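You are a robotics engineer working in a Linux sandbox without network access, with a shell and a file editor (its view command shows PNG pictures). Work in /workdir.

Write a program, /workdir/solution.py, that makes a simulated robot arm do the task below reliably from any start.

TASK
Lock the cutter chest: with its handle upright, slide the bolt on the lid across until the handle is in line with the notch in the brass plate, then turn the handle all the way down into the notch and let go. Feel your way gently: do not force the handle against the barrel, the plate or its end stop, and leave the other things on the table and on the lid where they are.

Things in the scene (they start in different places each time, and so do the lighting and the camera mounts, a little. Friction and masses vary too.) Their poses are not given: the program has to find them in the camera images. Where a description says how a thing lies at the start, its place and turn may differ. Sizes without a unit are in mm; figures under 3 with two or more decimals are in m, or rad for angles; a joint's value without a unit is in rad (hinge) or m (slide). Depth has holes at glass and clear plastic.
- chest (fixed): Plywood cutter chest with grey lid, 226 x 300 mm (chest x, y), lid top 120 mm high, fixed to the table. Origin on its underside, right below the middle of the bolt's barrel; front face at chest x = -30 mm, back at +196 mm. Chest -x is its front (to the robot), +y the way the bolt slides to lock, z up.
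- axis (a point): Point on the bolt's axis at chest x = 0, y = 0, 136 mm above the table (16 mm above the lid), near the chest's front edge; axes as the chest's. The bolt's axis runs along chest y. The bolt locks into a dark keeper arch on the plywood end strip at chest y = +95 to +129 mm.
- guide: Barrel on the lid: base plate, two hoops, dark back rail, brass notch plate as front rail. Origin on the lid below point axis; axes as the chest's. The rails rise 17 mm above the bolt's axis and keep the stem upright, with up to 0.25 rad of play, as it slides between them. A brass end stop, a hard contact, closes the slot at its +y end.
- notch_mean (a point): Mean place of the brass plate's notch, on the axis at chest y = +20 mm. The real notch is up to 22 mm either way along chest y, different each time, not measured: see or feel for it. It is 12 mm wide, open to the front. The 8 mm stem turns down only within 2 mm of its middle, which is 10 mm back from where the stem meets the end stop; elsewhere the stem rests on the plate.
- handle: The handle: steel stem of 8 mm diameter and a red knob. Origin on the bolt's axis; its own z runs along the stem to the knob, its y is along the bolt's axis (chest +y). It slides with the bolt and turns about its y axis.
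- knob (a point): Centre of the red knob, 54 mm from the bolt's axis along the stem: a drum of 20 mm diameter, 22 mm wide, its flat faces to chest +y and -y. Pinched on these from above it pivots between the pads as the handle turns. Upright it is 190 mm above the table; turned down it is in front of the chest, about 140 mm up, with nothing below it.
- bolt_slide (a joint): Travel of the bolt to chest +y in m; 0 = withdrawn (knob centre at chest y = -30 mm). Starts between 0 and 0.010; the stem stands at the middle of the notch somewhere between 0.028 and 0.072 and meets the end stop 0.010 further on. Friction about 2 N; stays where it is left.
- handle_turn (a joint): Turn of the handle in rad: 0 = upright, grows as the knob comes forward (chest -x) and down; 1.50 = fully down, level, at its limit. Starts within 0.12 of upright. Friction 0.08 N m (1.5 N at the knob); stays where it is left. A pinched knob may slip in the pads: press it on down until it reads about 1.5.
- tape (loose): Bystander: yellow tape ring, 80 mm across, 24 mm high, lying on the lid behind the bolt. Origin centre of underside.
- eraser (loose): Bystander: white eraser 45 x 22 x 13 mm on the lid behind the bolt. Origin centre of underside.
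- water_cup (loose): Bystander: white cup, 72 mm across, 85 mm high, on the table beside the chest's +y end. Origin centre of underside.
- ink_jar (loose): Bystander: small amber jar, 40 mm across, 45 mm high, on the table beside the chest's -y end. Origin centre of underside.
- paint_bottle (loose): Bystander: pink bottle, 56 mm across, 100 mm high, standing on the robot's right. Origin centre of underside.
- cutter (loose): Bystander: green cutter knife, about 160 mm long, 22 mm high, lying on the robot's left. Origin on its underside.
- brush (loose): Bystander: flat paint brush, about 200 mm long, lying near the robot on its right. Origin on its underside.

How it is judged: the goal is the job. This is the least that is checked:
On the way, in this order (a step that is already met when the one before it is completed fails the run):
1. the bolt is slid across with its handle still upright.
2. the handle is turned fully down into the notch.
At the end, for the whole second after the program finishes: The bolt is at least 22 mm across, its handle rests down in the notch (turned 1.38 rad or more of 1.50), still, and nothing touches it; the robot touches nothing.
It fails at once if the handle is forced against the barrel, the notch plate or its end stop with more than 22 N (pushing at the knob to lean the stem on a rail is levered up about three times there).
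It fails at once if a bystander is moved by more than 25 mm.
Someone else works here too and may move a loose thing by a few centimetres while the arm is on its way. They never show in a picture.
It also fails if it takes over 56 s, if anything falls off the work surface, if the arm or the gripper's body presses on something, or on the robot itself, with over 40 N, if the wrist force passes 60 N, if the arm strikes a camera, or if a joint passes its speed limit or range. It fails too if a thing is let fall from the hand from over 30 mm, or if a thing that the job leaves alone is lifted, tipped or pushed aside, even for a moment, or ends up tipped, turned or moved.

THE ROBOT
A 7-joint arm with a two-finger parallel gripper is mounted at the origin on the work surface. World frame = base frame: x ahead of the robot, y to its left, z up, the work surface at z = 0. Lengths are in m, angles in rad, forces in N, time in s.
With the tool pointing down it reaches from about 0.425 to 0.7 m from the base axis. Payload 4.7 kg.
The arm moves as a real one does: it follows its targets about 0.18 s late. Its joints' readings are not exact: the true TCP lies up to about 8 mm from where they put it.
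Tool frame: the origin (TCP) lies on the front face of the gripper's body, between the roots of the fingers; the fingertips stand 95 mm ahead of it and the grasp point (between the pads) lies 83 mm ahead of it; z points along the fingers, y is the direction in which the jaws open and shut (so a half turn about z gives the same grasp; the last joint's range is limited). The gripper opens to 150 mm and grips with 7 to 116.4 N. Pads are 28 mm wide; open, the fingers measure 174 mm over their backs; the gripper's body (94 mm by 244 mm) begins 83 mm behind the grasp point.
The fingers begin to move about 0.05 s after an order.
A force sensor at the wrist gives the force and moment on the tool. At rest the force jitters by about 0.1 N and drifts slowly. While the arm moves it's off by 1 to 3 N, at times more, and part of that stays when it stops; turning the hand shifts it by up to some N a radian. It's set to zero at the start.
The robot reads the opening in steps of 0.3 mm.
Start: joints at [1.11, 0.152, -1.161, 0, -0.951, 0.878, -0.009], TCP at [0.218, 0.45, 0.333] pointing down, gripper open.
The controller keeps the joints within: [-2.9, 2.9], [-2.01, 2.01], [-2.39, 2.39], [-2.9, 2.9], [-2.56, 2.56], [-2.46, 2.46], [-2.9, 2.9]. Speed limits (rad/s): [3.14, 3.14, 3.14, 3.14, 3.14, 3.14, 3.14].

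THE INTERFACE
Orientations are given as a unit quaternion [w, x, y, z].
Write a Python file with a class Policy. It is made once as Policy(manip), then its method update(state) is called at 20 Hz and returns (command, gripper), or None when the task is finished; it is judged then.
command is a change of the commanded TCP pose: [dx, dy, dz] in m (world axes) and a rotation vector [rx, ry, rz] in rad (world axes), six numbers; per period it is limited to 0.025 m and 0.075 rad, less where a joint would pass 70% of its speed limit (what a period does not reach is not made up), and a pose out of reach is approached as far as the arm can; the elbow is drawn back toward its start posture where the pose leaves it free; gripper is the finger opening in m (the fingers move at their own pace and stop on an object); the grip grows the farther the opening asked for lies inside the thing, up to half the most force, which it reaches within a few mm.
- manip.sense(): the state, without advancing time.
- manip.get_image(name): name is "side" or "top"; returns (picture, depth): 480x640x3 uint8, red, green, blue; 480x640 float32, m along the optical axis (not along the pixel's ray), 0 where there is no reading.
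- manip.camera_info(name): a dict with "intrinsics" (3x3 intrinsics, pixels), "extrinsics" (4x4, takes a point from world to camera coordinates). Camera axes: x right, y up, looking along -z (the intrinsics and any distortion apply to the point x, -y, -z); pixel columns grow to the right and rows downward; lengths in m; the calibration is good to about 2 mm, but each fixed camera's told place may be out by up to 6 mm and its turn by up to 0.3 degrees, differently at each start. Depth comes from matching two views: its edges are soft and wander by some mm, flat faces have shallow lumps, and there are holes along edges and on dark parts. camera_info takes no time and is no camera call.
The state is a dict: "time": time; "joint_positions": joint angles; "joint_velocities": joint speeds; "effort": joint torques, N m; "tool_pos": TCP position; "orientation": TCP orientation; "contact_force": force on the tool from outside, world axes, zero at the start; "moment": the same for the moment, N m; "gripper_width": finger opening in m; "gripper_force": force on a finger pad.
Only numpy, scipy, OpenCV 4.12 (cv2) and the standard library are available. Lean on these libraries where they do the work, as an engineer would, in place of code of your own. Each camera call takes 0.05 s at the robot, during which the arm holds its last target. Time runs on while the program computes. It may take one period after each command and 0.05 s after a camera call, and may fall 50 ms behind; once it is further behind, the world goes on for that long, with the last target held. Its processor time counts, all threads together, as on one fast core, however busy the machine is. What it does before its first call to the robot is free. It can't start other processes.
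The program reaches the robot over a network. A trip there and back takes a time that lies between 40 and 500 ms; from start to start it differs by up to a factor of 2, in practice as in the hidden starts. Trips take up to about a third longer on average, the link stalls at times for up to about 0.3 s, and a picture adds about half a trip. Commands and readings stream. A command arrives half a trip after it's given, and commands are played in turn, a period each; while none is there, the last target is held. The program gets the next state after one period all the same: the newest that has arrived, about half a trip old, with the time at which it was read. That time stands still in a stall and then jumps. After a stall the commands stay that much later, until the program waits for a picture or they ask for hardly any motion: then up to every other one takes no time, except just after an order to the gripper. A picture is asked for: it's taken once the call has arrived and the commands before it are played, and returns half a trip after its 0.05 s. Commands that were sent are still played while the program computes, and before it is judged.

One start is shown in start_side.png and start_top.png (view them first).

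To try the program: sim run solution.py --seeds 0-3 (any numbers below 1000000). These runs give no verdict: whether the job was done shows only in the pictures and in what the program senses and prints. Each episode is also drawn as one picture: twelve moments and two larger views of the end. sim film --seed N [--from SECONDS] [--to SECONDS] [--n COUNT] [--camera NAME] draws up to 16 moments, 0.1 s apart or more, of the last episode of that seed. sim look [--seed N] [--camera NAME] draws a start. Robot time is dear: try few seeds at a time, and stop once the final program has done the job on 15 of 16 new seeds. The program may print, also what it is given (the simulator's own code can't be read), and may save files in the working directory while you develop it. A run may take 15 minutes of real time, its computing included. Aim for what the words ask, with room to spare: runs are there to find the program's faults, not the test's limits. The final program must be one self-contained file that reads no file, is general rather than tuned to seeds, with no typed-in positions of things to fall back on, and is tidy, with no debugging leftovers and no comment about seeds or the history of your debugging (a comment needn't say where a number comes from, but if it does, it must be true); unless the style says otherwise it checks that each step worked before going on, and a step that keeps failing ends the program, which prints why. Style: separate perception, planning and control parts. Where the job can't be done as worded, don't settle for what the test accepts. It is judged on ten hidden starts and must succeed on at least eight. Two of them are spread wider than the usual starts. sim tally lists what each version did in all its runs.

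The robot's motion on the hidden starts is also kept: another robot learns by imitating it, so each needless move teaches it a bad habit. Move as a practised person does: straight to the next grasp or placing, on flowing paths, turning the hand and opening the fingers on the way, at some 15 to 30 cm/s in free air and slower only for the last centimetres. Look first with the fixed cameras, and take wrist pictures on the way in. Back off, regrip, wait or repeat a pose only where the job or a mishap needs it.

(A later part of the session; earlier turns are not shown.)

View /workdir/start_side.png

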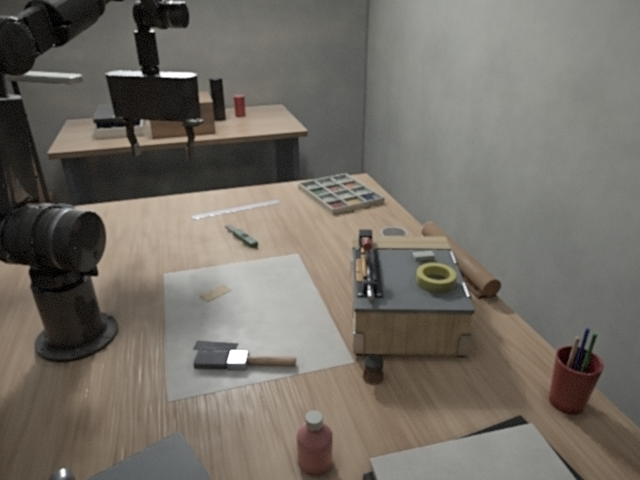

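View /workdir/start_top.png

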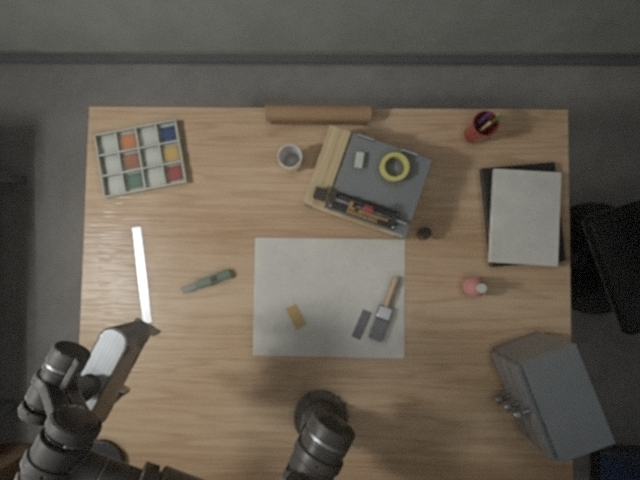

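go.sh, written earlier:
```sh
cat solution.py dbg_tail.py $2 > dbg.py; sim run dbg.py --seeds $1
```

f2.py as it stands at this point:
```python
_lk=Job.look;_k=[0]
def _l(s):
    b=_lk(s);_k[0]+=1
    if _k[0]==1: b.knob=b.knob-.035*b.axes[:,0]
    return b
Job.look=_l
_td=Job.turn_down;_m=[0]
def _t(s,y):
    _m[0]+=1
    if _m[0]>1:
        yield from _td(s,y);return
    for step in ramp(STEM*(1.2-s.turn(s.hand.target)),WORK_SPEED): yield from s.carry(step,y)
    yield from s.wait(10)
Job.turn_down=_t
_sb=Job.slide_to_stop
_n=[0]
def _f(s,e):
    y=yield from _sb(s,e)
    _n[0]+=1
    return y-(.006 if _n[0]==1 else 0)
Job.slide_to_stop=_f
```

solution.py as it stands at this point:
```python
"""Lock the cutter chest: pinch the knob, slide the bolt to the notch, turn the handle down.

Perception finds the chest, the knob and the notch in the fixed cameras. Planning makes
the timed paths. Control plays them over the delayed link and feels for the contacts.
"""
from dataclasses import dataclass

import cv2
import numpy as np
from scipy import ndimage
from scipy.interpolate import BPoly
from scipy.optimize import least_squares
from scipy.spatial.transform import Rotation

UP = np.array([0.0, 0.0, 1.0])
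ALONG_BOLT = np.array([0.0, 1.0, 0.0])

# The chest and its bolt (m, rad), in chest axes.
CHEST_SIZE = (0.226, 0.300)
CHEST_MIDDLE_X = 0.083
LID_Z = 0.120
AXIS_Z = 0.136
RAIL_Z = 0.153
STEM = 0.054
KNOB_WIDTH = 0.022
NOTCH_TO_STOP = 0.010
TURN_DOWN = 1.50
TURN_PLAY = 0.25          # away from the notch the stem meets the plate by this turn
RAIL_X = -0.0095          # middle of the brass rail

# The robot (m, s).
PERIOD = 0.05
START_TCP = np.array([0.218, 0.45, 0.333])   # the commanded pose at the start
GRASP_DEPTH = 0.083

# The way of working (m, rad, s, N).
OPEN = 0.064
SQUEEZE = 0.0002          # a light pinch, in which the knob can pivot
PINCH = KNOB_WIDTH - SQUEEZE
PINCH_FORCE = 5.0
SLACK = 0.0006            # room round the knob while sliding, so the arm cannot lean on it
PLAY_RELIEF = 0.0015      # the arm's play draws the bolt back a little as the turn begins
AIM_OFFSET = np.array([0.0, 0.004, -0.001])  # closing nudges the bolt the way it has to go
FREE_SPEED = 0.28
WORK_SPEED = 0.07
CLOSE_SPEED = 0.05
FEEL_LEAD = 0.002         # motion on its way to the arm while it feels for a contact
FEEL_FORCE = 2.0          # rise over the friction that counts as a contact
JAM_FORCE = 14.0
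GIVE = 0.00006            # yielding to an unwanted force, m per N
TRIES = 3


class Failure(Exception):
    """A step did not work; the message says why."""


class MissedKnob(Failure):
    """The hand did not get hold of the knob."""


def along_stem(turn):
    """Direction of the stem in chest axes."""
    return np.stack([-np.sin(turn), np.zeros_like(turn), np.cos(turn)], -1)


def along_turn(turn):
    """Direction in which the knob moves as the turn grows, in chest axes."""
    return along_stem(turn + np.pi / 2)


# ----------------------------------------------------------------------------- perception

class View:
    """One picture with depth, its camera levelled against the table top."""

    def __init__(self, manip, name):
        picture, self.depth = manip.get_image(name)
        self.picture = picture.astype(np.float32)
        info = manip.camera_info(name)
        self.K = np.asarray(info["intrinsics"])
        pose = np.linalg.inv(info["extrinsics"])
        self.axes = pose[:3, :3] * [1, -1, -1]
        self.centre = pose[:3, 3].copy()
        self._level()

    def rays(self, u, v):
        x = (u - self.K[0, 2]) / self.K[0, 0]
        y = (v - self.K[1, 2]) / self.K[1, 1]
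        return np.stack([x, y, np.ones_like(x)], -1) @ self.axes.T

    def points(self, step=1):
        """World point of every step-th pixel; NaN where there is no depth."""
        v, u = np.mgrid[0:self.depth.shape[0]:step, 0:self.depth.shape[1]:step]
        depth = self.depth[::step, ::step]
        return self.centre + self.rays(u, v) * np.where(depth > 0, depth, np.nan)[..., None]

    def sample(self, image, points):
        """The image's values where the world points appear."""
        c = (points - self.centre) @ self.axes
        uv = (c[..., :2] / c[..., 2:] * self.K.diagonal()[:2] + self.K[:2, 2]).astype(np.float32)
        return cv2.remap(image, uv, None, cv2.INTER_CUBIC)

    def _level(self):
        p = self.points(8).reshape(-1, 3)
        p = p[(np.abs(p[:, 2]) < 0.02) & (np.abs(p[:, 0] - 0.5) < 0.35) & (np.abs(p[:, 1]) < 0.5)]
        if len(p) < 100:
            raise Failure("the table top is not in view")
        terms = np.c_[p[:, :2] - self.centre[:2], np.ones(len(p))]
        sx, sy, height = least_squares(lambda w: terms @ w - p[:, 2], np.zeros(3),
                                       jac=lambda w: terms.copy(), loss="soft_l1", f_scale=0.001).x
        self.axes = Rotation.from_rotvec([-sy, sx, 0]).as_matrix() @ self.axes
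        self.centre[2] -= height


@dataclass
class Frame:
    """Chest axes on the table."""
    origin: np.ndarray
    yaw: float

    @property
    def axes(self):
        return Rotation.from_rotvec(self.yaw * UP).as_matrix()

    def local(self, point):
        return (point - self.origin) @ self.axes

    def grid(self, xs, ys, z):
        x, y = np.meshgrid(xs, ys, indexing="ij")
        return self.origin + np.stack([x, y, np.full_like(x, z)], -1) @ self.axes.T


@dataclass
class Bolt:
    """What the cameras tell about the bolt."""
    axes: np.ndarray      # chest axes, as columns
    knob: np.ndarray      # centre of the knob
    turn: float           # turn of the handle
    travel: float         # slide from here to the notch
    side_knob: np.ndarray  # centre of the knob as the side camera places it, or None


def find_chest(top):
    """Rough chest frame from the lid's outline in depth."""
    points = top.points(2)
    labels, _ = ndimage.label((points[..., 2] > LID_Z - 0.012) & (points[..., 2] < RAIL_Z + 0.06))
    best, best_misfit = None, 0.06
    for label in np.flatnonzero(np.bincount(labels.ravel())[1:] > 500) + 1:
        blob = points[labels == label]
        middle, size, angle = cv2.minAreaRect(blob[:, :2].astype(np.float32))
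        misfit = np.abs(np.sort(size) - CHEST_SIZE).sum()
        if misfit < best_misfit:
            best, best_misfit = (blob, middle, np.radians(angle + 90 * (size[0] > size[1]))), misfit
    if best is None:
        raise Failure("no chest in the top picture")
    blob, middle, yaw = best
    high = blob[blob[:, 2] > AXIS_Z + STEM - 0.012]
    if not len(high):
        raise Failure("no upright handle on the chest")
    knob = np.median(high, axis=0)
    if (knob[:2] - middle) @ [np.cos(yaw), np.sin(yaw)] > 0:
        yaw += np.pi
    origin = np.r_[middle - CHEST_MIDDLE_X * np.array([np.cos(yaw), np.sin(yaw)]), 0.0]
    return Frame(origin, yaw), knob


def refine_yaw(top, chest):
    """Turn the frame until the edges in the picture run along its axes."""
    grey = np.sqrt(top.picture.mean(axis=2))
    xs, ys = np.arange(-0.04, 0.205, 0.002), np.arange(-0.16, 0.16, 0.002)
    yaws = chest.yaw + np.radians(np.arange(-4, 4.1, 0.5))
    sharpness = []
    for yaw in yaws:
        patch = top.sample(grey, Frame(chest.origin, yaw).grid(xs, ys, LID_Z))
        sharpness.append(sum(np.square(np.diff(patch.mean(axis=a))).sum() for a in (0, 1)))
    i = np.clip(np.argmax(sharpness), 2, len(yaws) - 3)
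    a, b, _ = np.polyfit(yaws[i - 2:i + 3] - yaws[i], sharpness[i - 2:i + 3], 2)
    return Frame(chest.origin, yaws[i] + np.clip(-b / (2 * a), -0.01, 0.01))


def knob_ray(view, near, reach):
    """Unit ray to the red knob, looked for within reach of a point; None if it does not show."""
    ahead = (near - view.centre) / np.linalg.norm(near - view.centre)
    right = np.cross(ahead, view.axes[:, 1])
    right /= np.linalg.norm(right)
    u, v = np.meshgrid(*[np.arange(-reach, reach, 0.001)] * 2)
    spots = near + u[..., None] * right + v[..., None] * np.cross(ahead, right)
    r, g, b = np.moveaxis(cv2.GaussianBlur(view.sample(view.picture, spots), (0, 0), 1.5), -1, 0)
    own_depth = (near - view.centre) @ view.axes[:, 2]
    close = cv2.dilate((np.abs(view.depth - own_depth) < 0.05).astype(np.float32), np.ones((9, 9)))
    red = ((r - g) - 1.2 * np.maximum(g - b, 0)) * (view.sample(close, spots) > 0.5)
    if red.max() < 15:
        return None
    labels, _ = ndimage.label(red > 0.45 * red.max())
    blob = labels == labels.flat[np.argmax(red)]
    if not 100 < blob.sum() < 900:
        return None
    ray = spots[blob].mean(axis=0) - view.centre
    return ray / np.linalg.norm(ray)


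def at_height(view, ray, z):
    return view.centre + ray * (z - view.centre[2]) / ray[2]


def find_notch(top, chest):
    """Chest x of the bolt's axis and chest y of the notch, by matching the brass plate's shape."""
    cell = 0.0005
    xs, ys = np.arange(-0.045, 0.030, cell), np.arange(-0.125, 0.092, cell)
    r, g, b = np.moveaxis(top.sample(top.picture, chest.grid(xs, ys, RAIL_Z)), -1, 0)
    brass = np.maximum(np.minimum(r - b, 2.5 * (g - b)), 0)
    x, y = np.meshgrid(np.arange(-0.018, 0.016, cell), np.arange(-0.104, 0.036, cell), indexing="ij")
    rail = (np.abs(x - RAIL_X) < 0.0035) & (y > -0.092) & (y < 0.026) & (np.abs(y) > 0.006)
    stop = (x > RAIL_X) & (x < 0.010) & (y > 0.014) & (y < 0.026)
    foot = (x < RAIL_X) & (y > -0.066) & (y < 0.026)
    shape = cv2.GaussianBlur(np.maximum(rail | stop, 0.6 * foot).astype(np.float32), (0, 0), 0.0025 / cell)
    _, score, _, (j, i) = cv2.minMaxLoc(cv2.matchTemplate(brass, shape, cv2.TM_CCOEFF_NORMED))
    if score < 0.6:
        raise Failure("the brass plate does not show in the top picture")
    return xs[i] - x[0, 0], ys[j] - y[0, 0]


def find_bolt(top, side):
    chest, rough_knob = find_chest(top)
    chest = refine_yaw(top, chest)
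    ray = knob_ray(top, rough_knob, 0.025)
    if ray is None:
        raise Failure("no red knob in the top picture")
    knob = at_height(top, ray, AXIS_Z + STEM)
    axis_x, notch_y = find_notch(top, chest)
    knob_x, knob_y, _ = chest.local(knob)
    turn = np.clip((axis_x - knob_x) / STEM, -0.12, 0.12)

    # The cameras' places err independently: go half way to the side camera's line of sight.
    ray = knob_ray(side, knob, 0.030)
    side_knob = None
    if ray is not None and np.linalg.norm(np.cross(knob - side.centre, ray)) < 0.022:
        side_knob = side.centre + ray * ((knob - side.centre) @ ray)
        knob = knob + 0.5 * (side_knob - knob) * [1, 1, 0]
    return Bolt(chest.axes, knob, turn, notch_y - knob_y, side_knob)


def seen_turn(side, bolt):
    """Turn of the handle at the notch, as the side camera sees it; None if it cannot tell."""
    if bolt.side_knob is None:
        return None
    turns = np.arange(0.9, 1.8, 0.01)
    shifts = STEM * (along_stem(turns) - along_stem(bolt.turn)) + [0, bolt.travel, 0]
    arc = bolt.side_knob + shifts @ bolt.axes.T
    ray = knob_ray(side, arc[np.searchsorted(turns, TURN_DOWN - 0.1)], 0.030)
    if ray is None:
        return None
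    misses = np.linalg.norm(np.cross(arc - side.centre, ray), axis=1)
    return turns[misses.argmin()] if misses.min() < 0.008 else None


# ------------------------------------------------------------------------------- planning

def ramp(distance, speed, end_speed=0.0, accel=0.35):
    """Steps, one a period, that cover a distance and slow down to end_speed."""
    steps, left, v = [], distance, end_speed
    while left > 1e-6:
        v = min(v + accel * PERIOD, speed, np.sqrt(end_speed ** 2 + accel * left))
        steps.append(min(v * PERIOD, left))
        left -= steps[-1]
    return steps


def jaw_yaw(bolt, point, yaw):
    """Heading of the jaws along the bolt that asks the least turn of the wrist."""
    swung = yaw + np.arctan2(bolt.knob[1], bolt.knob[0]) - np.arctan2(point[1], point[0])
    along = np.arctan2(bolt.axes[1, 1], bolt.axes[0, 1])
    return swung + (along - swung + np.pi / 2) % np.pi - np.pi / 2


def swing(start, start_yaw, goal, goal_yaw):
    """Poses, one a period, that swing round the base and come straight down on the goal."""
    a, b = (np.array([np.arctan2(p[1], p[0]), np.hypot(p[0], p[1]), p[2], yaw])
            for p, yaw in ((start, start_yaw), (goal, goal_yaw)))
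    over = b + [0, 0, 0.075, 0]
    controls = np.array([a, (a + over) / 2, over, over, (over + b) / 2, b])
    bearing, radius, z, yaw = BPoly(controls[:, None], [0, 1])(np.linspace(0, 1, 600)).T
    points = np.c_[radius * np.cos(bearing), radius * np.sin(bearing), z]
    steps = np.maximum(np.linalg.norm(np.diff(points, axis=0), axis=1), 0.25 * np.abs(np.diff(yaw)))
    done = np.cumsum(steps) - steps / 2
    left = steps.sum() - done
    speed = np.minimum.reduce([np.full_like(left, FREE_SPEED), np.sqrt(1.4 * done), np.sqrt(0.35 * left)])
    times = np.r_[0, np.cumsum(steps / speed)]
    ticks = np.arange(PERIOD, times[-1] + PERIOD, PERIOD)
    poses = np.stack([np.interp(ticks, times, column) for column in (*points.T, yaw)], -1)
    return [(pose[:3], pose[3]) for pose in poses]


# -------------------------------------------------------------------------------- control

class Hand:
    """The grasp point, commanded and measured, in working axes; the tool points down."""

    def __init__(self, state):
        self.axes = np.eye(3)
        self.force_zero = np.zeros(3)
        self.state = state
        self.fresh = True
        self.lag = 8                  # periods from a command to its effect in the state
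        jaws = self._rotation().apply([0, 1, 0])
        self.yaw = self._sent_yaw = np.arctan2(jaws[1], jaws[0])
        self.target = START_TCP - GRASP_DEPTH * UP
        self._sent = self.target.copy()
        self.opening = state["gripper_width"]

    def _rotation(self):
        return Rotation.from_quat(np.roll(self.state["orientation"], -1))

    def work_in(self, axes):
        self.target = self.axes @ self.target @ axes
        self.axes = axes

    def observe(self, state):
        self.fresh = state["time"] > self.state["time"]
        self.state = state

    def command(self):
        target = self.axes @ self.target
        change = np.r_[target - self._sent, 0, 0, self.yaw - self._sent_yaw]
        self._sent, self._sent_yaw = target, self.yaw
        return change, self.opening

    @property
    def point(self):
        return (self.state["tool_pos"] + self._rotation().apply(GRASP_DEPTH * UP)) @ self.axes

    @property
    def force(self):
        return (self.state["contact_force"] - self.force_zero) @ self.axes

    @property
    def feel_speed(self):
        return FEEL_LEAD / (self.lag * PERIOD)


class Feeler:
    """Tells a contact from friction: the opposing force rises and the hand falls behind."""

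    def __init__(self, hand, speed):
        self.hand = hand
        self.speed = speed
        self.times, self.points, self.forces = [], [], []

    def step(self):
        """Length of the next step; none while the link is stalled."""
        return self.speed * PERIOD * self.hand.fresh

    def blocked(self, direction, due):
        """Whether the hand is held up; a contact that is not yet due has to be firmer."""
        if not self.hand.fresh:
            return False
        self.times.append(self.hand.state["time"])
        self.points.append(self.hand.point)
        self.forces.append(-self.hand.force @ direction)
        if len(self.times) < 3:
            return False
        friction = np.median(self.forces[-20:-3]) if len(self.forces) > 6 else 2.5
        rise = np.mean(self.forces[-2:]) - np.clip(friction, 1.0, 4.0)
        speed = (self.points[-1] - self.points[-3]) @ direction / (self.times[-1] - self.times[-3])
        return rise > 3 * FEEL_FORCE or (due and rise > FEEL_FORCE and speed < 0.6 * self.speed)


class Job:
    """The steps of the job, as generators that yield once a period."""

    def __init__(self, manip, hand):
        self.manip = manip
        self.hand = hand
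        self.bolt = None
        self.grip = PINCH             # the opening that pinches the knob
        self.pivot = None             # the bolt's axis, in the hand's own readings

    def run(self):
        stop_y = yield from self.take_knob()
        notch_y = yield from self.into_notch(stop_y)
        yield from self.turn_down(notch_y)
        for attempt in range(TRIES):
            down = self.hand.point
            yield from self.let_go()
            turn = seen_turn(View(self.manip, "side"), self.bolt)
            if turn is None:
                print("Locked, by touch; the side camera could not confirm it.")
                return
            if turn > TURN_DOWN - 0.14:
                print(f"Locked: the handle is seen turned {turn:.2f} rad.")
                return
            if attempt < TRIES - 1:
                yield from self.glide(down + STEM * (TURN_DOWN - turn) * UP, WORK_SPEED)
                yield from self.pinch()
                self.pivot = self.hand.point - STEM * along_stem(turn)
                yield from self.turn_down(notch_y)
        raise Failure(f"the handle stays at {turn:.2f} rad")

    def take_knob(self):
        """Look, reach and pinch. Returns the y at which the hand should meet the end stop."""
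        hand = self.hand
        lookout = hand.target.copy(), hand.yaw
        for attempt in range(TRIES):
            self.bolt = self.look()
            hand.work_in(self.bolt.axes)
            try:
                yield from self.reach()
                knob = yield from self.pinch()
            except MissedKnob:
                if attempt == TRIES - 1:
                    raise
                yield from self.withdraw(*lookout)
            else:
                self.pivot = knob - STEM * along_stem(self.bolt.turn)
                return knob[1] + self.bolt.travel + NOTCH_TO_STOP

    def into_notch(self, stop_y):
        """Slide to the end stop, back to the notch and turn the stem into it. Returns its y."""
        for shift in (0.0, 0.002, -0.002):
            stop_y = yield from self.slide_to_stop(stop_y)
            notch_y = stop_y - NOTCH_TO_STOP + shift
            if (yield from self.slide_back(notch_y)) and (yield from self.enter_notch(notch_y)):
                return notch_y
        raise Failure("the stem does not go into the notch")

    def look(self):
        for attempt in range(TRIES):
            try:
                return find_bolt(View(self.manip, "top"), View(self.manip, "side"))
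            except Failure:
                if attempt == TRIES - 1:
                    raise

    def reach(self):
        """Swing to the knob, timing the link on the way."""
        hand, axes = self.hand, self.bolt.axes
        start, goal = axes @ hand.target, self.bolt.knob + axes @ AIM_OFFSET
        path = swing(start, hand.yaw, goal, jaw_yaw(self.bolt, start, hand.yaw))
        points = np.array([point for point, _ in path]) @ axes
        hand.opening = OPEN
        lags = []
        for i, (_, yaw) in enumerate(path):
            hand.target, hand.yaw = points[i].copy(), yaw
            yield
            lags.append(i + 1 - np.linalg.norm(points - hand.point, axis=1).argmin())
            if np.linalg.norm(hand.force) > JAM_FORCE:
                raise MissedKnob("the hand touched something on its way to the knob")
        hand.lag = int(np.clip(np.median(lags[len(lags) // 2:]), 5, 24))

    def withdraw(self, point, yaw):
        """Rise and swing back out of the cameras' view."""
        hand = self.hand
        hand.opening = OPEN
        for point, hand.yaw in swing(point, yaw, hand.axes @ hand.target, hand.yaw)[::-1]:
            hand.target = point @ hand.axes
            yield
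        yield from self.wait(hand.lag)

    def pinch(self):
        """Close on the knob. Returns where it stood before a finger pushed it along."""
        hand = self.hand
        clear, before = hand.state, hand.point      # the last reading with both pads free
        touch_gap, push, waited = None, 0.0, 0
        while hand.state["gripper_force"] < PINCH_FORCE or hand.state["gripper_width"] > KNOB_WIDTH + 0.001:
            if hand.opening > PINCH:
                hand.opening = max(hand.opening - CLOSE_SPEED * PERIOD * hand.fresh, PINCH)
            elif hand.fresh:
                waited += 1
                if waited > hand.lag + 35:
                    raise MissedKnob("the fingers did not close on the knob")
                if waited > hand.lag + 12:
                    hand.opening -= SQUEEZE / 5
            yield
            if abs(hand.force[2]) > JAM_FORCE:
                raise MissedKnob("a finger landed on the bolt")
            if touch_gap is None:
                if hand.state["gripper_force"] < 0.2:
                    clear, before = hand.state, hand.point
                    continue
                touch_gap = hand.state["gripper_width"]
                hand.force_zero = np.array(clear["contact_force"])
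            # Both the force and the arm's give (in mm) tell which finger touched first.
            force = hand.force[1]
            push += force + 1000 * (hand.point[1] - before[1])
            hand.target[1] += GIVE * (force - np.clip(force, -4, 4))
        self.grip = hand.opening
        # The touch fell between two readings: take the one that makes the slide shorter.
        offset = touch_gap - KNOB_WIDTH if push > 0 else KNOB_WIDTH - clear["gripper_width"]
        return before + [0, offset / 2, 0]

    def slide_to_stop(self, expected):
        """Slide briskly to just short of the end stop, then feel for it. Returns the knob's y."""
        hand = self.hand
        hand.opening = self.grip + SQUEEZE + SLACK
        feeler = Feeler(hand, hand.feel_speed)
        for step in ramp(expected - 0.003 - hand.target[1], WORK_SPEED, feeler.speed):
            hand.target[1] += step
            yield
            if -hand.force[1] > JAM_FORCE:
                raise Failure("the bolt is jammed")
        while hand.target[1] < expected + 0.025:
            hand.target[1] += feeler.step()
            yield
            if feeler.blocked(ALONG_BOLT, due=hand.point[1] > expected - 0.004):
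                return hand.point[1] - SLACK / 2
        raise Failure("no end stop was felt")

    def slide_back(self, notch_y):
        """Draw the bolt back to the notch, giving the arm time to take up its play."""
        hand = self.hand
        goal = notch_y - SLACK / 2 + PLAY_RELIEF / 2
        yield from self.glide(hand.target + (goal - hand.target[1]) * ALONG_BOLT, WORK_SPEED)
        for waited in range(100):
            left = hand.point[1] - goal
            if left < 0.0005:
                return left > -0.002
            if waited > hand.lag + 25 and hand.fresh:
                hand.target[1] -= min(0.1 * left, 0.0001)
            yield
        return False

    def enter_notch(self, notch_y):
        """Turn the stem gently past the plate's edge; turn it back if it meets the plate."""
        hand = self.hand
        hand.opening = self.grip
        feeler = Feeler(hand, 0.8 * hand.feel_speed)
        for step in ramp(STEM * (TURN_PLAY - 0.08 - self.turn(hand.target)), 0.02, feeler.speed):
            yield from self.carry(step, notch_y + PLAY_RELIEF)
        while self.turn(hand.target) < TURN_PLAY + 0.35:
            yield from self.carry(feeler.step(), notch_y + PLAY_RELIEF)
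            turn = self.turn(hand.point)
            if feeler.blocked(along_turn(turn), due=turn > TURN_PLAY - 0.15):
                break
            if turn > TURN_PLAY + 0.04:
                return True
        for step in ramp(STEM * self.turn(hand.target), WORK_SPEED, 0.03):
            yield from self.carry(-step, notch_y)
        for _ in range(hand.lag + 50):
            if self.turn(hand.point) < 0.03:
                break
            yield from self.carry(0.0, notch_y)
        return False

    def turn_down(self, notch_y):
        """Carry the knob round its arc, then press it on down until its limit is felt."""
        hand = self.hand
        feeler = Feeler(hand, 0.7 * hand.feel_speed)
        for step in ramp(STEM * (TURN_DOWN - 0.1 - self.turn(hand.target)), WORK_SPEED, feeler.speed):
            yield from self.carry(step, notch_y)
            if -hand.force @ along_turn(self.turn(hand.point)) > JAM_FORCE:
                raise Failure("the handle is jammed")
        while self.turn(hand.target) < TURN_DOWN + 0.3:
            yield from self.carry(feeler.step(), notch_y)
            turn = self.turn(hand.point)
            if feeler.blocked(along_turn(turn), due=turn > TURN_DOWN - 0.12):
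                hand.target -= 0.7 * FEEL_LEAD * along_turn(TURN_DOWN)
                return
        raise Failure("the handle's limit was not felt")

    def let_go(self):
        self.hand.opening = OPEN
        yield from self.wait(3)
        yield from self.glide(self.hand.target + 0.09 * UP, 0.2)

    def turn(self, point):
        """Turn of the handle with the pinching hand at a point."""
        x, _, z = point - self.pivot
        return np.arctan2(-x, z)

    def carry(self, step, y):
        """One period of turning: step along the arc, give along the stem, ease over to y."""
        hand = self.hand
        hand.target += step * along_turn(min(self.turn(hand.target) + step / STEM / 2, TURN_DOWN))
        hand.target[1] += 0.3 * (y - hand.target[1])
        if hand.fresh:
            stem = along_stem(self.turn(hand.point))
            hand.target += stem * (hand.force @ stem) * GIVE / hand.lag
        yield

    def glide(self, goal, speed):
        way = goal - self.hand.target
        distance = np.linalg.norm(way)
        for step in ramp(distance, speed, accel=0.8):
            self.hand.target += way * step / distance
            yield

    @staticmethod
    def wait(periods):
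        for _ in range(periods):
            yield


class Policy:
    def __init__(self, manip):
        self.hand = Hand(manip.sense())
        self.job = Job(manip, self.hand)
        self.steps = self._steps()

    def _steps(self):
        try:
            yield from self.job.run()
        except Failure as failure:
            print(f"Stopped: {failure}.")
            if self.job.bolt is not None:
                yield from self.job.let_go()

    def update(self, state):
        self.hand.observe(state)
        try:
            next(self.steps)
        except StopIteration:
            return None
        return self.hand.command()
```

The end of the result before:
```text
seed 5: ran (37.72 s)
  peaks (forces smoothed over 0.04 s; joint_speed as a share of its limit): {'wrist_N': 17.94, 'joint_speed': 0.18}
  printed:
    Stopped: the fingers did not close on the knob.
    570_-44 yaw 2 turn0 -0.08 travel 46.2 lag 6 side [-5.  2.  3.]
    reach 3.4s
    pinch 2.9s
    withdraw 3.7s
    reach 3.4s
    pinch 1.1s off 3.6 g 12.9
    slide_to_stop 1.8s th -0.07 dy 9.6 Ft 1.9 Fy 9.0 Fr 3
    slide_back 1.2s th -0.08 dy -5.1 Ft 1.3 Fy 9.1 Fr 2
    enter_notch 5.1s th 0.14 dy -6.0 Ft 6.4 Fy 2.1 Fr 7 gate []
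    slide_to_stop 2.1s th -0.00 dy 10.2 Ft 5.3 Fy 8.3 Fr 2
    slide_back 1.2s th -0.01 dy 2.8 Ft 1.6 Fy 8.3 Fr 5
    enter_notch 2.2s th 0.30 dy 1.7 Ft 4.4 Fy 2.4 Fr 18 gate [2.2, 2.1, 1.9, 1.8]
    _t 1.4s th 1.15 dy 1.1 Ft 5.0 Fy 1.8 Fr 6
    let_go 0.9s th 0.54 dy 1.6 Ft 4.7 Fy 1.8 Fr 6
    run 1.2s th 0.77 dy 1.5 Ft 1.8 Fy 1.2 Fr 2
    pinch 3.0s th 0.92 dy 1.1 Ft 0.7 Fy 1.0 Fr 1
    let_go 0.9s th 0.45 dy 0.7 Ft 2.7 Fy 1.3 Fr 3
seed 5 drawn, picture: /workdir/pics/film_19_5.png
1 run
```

```bash
cd /workdir; python plot.py logs/r_570_-44.pkl 270
```

View /workdir/pics/plot.png

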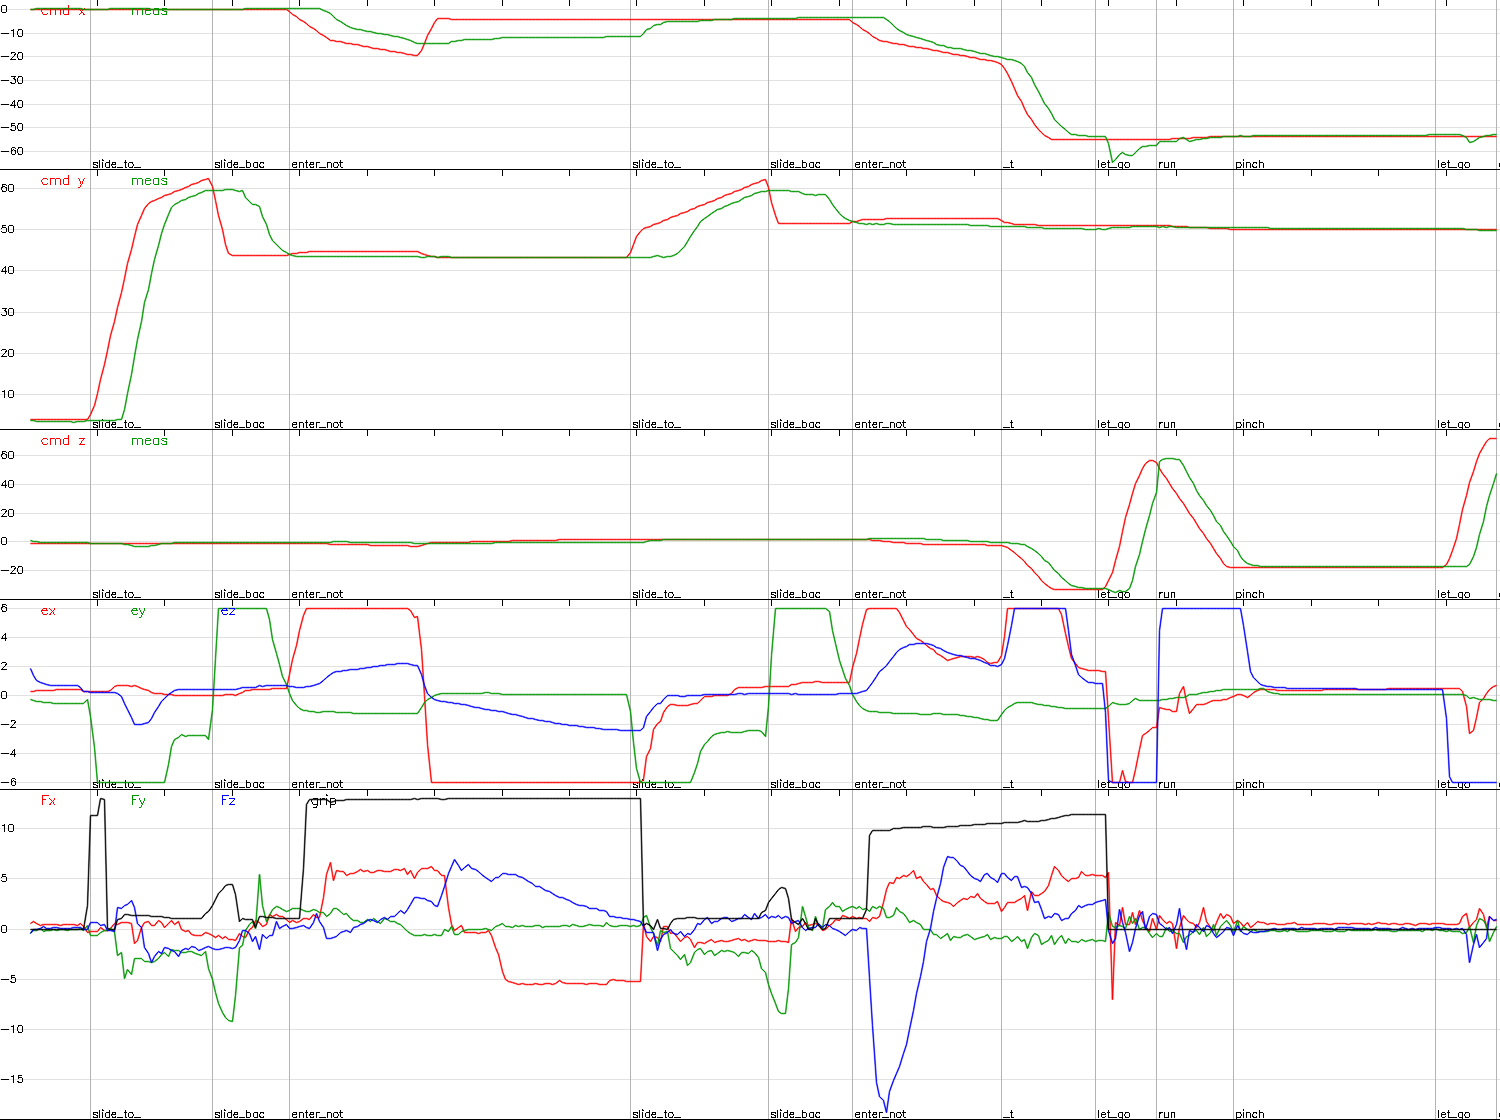

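```bash
cd /workdir; python - <<'E'
s=open('solution.py').read()
def rep(a,b):
    global s
    assert a in s,a
    s=s.replace(a,b)
rep("            down = self.hand.point\n","")
rep('''                yield from self.glide(down + STEM * (TURN_DOWN - turn) * UP, WORK_SPEED)
''','''                self.pivot[1] = notch_y
                yield from self.glide(self.pivot + STEM * along_stem(turn), WORK_SPEED)
''')
rep("PINCH_FORCE = 5.0\n","PINCH_FORCE = (4.0, 8.0)  # least and most force on a pad\n")
rep('< PINCH_FORCE or','< PINCH_FORCE[0] or')
rep('''* GIVE / hand.lag
''','''* GIVE / hand.lag
            hand.opening += 0.00002 * max(hand.state["gripper_force"] - PINCH_FORCE[1], 0) / hand.lag
''')
rep("step along the arc, give along the stem, ease over to y.","step along the arc toward y, give along the stem, pinch lightly.")
rep("np.clip(friction, 1.0, 4.0)","np.clip(friction, 1.0, 3.5)")
rep("hand.lag + 50","hand.lag + 30")
open('solution.py','w').write(s)
E
sed -i 's/if _k\[0\]==1:/if 0:/' f2.py; sh go.sh 5 f2.py;  python plot.py logs/r_570_-44.pkl 70
```

View /workdir/pics/plot.png

```text
seed 5: ran (26.16 s)
  peaks (forces smoothed over 0.04 s; joint_speed as a share of its limit): {'wrist_N': 9.13, 'joint_speed': 0.17}
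  printed:
    Locked: the handle is seen turned 1.47 rad.
    570_-45 yaw 2 turn0 -0.08 travel 46.3 lag 6 side [-5.  2.  3.]
    reach 3.5s
    pinch 1.1s off 50.3 g 12.6
    slide_to_stop 1.8s th -0.07 dy -37.0 Ft 1.6 Fy 8.6 Fr 3
    slide_back 1.2s th -0.08 dy -5.4 Ft 1.7 Fy 8.6 Fr 2
    enter_notch 3.1s th 0.03 dy -5.9 Ft 6.1 Fy 2.6 Fr 7 gate [-5.9, -5.9]
    slide_to_stop 2.1s th -0.00 dy 10.2 Ft 3.5 Fy 8.6 Fr 5
    slide_back 1.3s th 0.02 dy 2.7 Ft 1.9 Fy 8.6 Fr 1
    enter_notch 2.2s th 0.29 dy 2.1 Ft 5.0 Fy 2.2 Fr 5 gate [2.2, 2.2, 2.2, 2.1]
    _t 1.4s th 1.17 dy 1.1 Ft 5.4 Fy 3.0 Fr 4
    let_go 0.9s th 0.60 dy 2.0 Ft 3.5 Fy 2.8 Fr 4
    run 1.4s th 0.93 dy 1.8 Ft 1.7 Fy 1.6 Fr 1
    pinch 1.1s th 1.16 dy 1.1 Ft 3.4 Fy 2.0 Fr 2
    turn_down 2.1s th 1.50 dy 1.1 Ft 9.0 Fy 3.0 Fr 4
    let_go 0.9s th 0.64 dy 4.9 Ft 9.0 Fy 3.0 Fr 2
seed 5 drawn, picture: /workdir/pics/film_20_5.png
1 run
Traceback (most recent call last):
  File "/workdir/plot.py", line 19, in <module>
    P=[panel([C[:,k],G[:,k]],['cmd '+'xyz'[k],'meas'],ph=ph,H=260 if k==1 else 170) for k in range(3)]
       ~~~~~^^^^^^^^^^^^^^^^^^^^^^^^^^^^^^^^^^^^^^^^^^^^^^^^^^^^^^^^^^^^^^^^^^^^^^^
  File "/workdir/plot.py", line 6, in panel
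    st=[s for s in(.1,.2,.5,1,2,5,10,20,50) if (hi-lo)/s<10][0]
       ~~~~~~~~~~~~~~~~~~~~~~~~~~~~~~~~~~~~~~~~~~~~~~~~~~~~~^^^
IndexError: list index out of range
```

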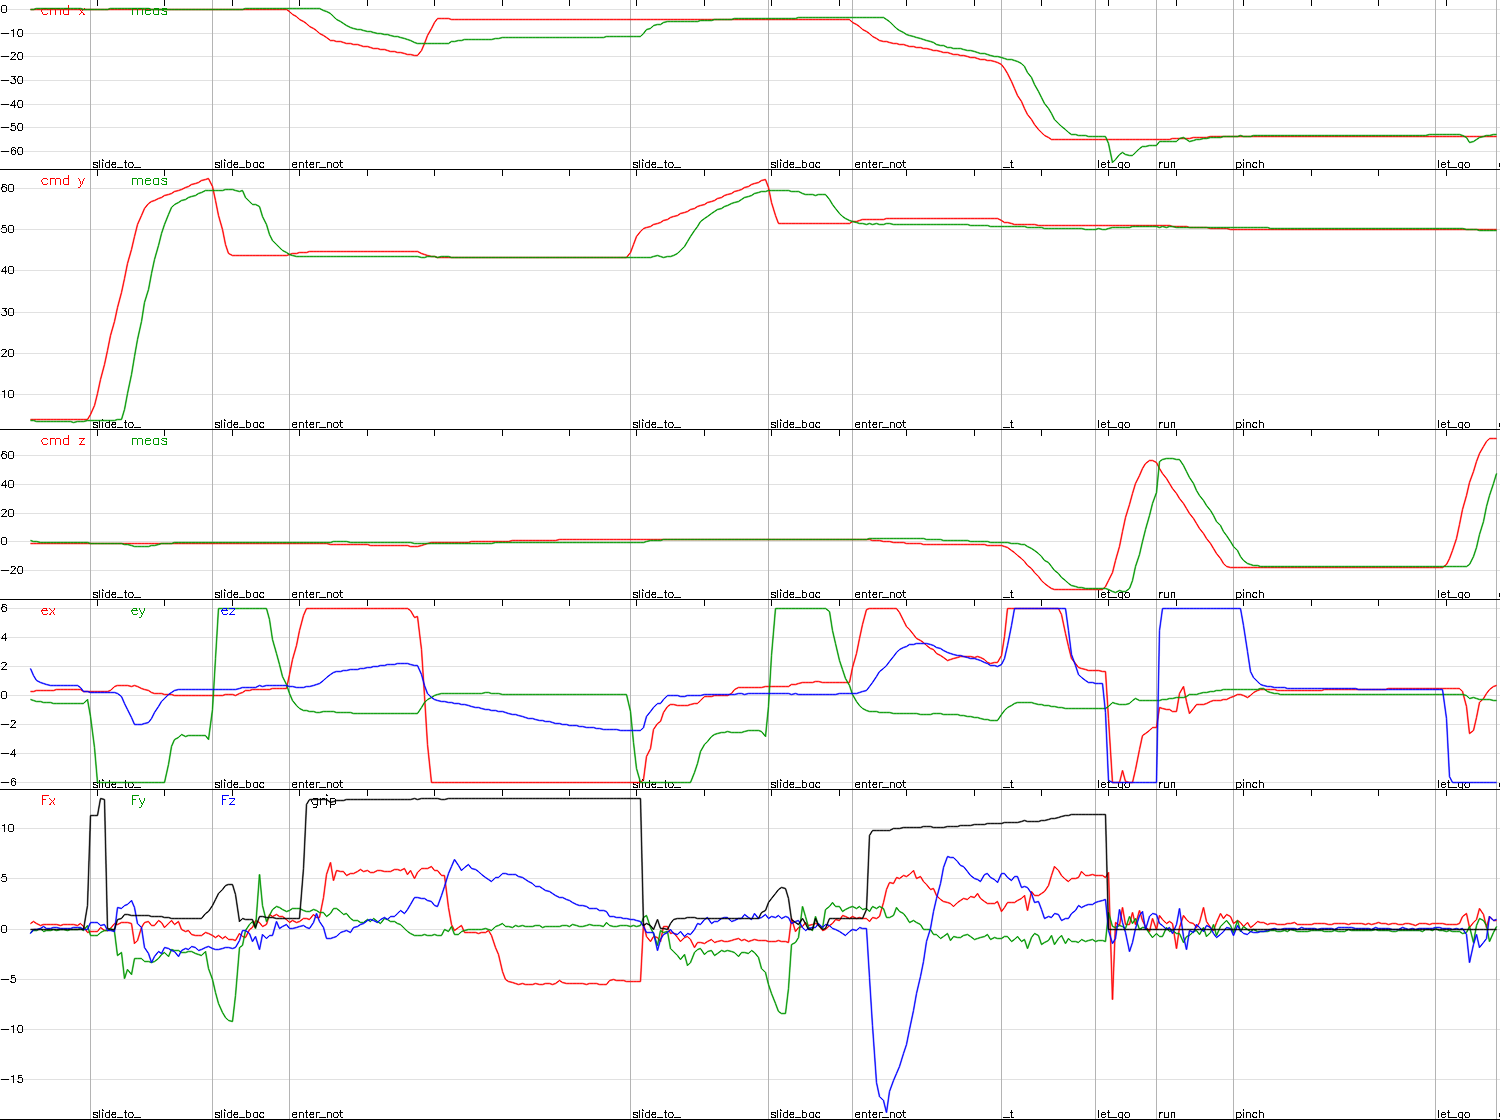

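```bash
cd /workdir; rm logs/*; sh go.sh 100-105 | grep -v -e drawn -e let_go; sed -n '1,75p;255,345p' solution.py
```

```text
seed 100: ran (19.01 s)
  peaks (forces smoothed over 0.04 s; joint_speed as a share of its limit): {'wrist_N': 8.58, 'joint_speed': 0.17}
  printed:
    Locked: the handle is seen turned 1.49 rad.
    560_81 yaw -13 turn0 -0.07 travel 32.4 lag 9 side [-2.  4. 15.]
    reach 3.0s
    pinch 1.2s off 4.6 g 7.8
    slide_to_stop 2.6s th -0.07 dy 12.3 Ft 2.0 Fy 7.4 Fr 2
    slide_back 1.4s th -0.08 dy 0.8 Ft 1.7 Fy 7.6 Fr 2
    enter_notch 3.0s th 0.29 dy 0.4 Ft 5.0 Fy 2.6 Fr 6 gate [-1.4, -1.4, -1.3, -1.3, -1.0]
    turn_down 5.0s th 1.56 dy 1.2 Ft 6.3 Fy 2.3 Fr 6
seed 101: ran (17.82 s)
  peaks (forces smoothed over 0.04 s; joint_speed as a share of its limit): {'wrist_N': 10.71, 'joint_speed': 0.17}
  printed:
    Locked: the handle is seen turned 1.49 rad.
    608_-38 yaw -16 turn0 -0.01 travel 61.6 lag 7 side [-2.  2.  5.]
    reach 3.5s
    pinch 1.3s off 0.5 g 8.4
    slide_to_stop 2.3s th -0.00 dy 11.2 Ft 1.6 Fy 7.4 Fr 2
    slide_back 1.2s th -0.01 dy 0.7 Ft 1.6 Fy 7.4 Fr 3
    enter_notch 2.6s th 0.29 dy -0.4 Ft 4.8 Fy 2.7 Fr 4 gate [-0.5, -0.5, -0.5, -0.5, -0.5]
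    turn_down 4.0s th 1.55 dy 0.7 Ft 7.7 Fy 2.7 Fr 6
seed 102: ran (17.1 s)
  peaks (forces smoothed over 0.04 s; joint_speed as a share of its limit): {'wrist_N': 10.69, 'joint_speed': 0.17}
  printed:
    Locked: the handle is seen turned 1.50 rad.
    599_35 yaw -18 turn0 -0.08 travel 66.6 lag 6 side [1. 1. 6.]
    reach 3.2s
    pinch 1.2s off 1.0 g 7.8
    slide_to_stop 2.5s th -0.07 dy 12.3 Ft 3.2 Fy 8.2 Fr 1
    slide_back 1.3s th -0.07 dy 0.8 Ft 3.2 Fy 8.3 Fr 2
    enter_notch 2.4s th 0.30 dy -0.6 Ft 4.9 Fy 2.7 Fr 5 gate [-1.2, -1.2, -1.2, -1.0]
    turn_down 3.6s th 1.54 dy 1.5 Ft 8.8 Fy 2.8 Fr 5
seed 103: ran (22.44 s)
  peaks (forces smoothed over 0.04 s; joint_speed as a share of its limit): {'wrist_N': 9.2, 'joint_speed': 0.18}
  printed:
    Locked: the handle is seen turned 1.55 rad.
    498_-134 yaw -12 turn0 0.02 travel 35.9 lag 10 side [-6.  2.  2.]
    reach 0.9s
    withdraw 2.3s
    reach 3.6s
    pinch 1.3s off -1.8 g 8.6
    slide_to_stop 2.0s th 0.02 dy 9.6 Ft 1.6 Fy 8.4 Fr 3
    slide_back 1.3s th 0.03 dy 0.9 Ft 1.0 Fy 9.0 Fr 5
    enter_notch 2.9s th 0.29 dy 0.3 Ft 3.9 Fy 2.2 Fr 6 gate [0.4, 0.4, 0.4, 0.4, 0.4, 0.4]
    turn_down 4.9s th 1.56 dy 0.1 Ft 7.4 Fy 1.5 Fr 6
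seed 104: ran (15.86 s)
  peaks (forces smoothed over 0.04 s; joint_speed as a share of its limit): {'wrist_N': 9.13, 'joint_speed': 0.18}
  printed:
    Locked: the handle is seen turned 1.50 rad.
    506_-49 yaw -23 turn0 0.03 travel 41.9 lag 7 side [-3.  3.  8.]
    reach 3.3s
    pinch 1.2s off 0.6 g 8.3
    slide_to_stop 1.9s th 0.03 dy 10.1 Ft 2.0 Fy 8.7 Fr 3
    slide_back 1.3s th 0.01 dy 0.9 Ft 2.2 Fy 8.7 Fr 3
    enter_notch 2.2s th 0.29 dy 0.8 Ft 4.5 Fy 2.5 Fr 2 gate [-0.8, -0.8, -0.8, 0.3]
    turn_down 3.2s th 1.53 dy 0.8 Ft 7.0 Fy 2.1 Fr 6
seed 105: ran (16.01 s)
  peaks (forces smoothed over 0.04 s; joint_speed as a share of its limit): {'wrist_N': 11.36, 'joint_speed': 0.17}
  printed:
    Locked: the handle is seen turned 1.50 rad.
    551_82 yaw -14 turn0 0.02 travel 48.1 lag 7 side [-2.  0. -0.]
    reach 3.0s
    pinch 1.1s off -2.9 g 8.8
    slide_to_stop 2.4s th 0.03 dy 12.8 Ft 1.4 Fy 6.1 Fr 4
    slide_back 1.2s th 0.02 dy 0.8 Ft 2.4 Fy 6.1 Fr 3
    enter_notch 2.2s th 0.29 dy 0.2 Ft 4.3 Fy 2.3 Fr 5 gate [-1.3, -1.3, -1.3, -0.5]
    turn_down 3.2s th 1.50 dy 0.2 Ft 10.3 Fy 2.1 Fr 5
6 run
"""Lock the cutter chest: pinch the knob, slide the bolt to the notch, turn the handle down.

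Perception finds the chest, the knob and the notch in the fixed cameras. Planning makes
the timed paths. Control plays them over the delayed link and feels for the contacts.
"""
from dataclasses import dataclass

import cv2
import numpy as np
from scipy import ndimage
from scipy.interpolate import BPoly
from scipy.optimize import least_squares
from scipy.spatial.transform import Rotation

UP = np.array([0.0, 0.0, 1.0])
ALONG_BOLT = np.array([0.0, 1.0, 0.0])

# The chest and its bolt (m, rad), in chest axes.
CHEST_SIZE = (0.226, 0.300)
CHEST_MIDDLE_X = 0.083
LID_Z = 0.120
AXIS_Z = 0.136
RAIL_Z = 0.153
STEM = 0.054
KNOB_WIDTH = 0.022
NOTCH_TO_STOP = 0.010
TURN_DOWN = 1.50
TURN_PLAY = 0.25          # away from the notch the stem meets the plate by this turn
RAIL_X = -0.0095          # middle of the brass rail

# The robot (m, s).
PERIOD = 0.05
START_TCP = np.array([0.218, 0.45, 0.333])   # the commanded pose at the start
GRASP_DEPTH = 0.083

# The way of working (m, rad, s, N).
OPEN = 0.064
SQUEEZE = 0.0002          # a light pinch, in which the knob can pivot
PINCH = KNOB_WIDTH - SQUEEZE
PINCH_FORCE = (4.0, 8.0)  # least and most force on a pad
SLACK = 0.0006            # room round the knob while sliding, so the arm cannot lean on it
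PLAY_RELIEF = 0.0015      # the arm's play draws the bolt back a little as the turn begins
AIM_OFFSET = np.array([0.0, 0.004, -0.001])  # closing nudges the bolt the way it has to go
FREE_SPEED = 0.28
WORK_SPEED = 0.07
CLOSE_SPEED = 0.05
FEEL_LEAD = 0.002         # motion on its way to the arm while it feels for a contact
FEEL_FORCE = 2.0          # rise over the friction that counts as a contact
JAM_FORCE = 14.0
GIVE = 0.00006            # yielding to an unwanted force, m per N
TRIES = 3


class Failure(Exception):
    """A step did not work; the message says why."""


class MissedKnob(Failure):
    """The hand did not get hold of the knob."""


def along_stem(turn):
    """Direction of the stem in chest axes."""
    return np.stack([-np.sin(turn), np.zeros_like(turn), np.cos(turn)], -1)


def along_turn(turn):
    """Direction in which the knob moves as the turn grows, in chest axes."""
    return along_stem(turn + np.pi / 2)


# ----------------------------------------------------------------------------- perception

class View:
    """One picture with depth, its camera levelled against the table top."""
    return turns[misses.argmin()] if misses.min() < 0.008 else None


# ------------------------------------------------------------------------------- planning

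def ramp(distance, speed, end_speed=0.0, accel=0.35):
    """Steps, one a period, that cover a distance and slow down to end_speed."""
    steps, left, v = [], distance, end_speed
    while left > 1e-6:
        v = min(v + accel * PERIOD, speed, np.sqrt(end_speed ** 2 + accel * left))
        steps.append(min(v * PERIOD, left))
        left -= steps[-1]
    return steps


def jaw_yaw(bolt, point, yaw):
    """Heading of the jaws along the bolt that asks the least turn of the wrist."""
    swung = yaw + np.arctan2(bolt.knob[1], bolt.knob[0]) - np.arctan2(point[1], point[0])
    along = np.arctan2(bolt.axes[1, 1], bolt.axes[0, 1])
    return swung + (along - swung + np.pi / 2) % np.pi - np.pi / 2


def swing(start, start_yaw, goal, goal_yaw):
    """Poses, one a period, that swing round the base and come straight down on the goal."""
    a, b = (np.array([np.arctan2(p[1], p[0]), np.hypot(p[0], p[1]), p[2], yaw])
            for p, yaw in ((start, start_yaw), (goal, goal_yaw)))
    over = b + [0, 0, 0.075, 0]
    controls = np.array([a, (a + over) / 2, over, over, (over + b) / 2, b])
    bearing, radius, z, yaw = BPoly(controls[:, None], [0, 1])(np.linspace(0, 1, 600)).T
    points = np.c_[radius * np.cos(bearing), radius * np.sin(bearing), z]
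    steps = np.maximum(np.linalg.norm(np.diff(points, axis=0), axis=1), 0.25 * np.abs(np.diff(yaw)))
    done = np.cumsum(steps) - steps / 2
    left = steps.sum() - done
    speed = np.minimum.reduce([np.full_like(left, FREE_SPEED), np.sqrt(1.4 * done), np.sqrt(0.35 * left)])
    times = np.r_[0, np.cumsum(steps / speed)]
    ticks = np.arange(PERIOD, times[-1] + PERIOD, PERIOD)
    poses = np.stack([np.interp(ticks, times, column) for column in (*points.T, yaw)], -1)
    return [(pose[:3], pose[3]) for pose in poses]


# -------------------------------------------------------------------------------- control

class Hand:
    """The grasp point, commanded and measured, in working axes; the tool points down."""

    def __init__(self, state):
        self.axes = np.eye(3)
        self.force_zero = np.zeros(3)
        self.state = state
        self.fresh = True
        self.lag = 8                  # periods from a command to its effect in the state
        jaws = self._rotation().apply([0, 1, 0])
        self.yaw = self._sent_yaw = np.arctan2(jaws[1], jaws[0])
        self.target = START_TCP - GRASP_DEPTH * UP
        self._sent = self.target.copy()
        self.opening = state["gripper_width"]

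    def _rotation(self):
        return Rotation.from_quat(np.roll(self.state["orientation"], -1))

    def work_in(self, axes):
        self.target = self.axes @ self.target @ axes
        self.axes = axes

    def observe(self, state):
        self.fresh = state["time"] > self.state["time"]
        self.state = state

    def command(self):
        target = self.axes @ self.target
        change = np.r_[target - self._sent, 0, 0, self.yaw - self._sent_yaw]
        self._sent, self._sent_yaw = target, self.yaw
        return change, self.opening

    @property
    def point(self):
        return (self.state["tool_pos"] + self._rotation().apply(GRASP_DEPTH * UP)) @ self.axes

    @property
    def force(self):
        return (self.state["contact_force"] - self.force_zero) @ self.axes

    @property
    def feel_speed(self):
        return FEEL_LEAD / (self.lag * PERIOD)


class Feeler:
    """Tells a contact from friction: the opposing force rises and the hand falls behind."""

    def __init__(self, hand, speed):
```

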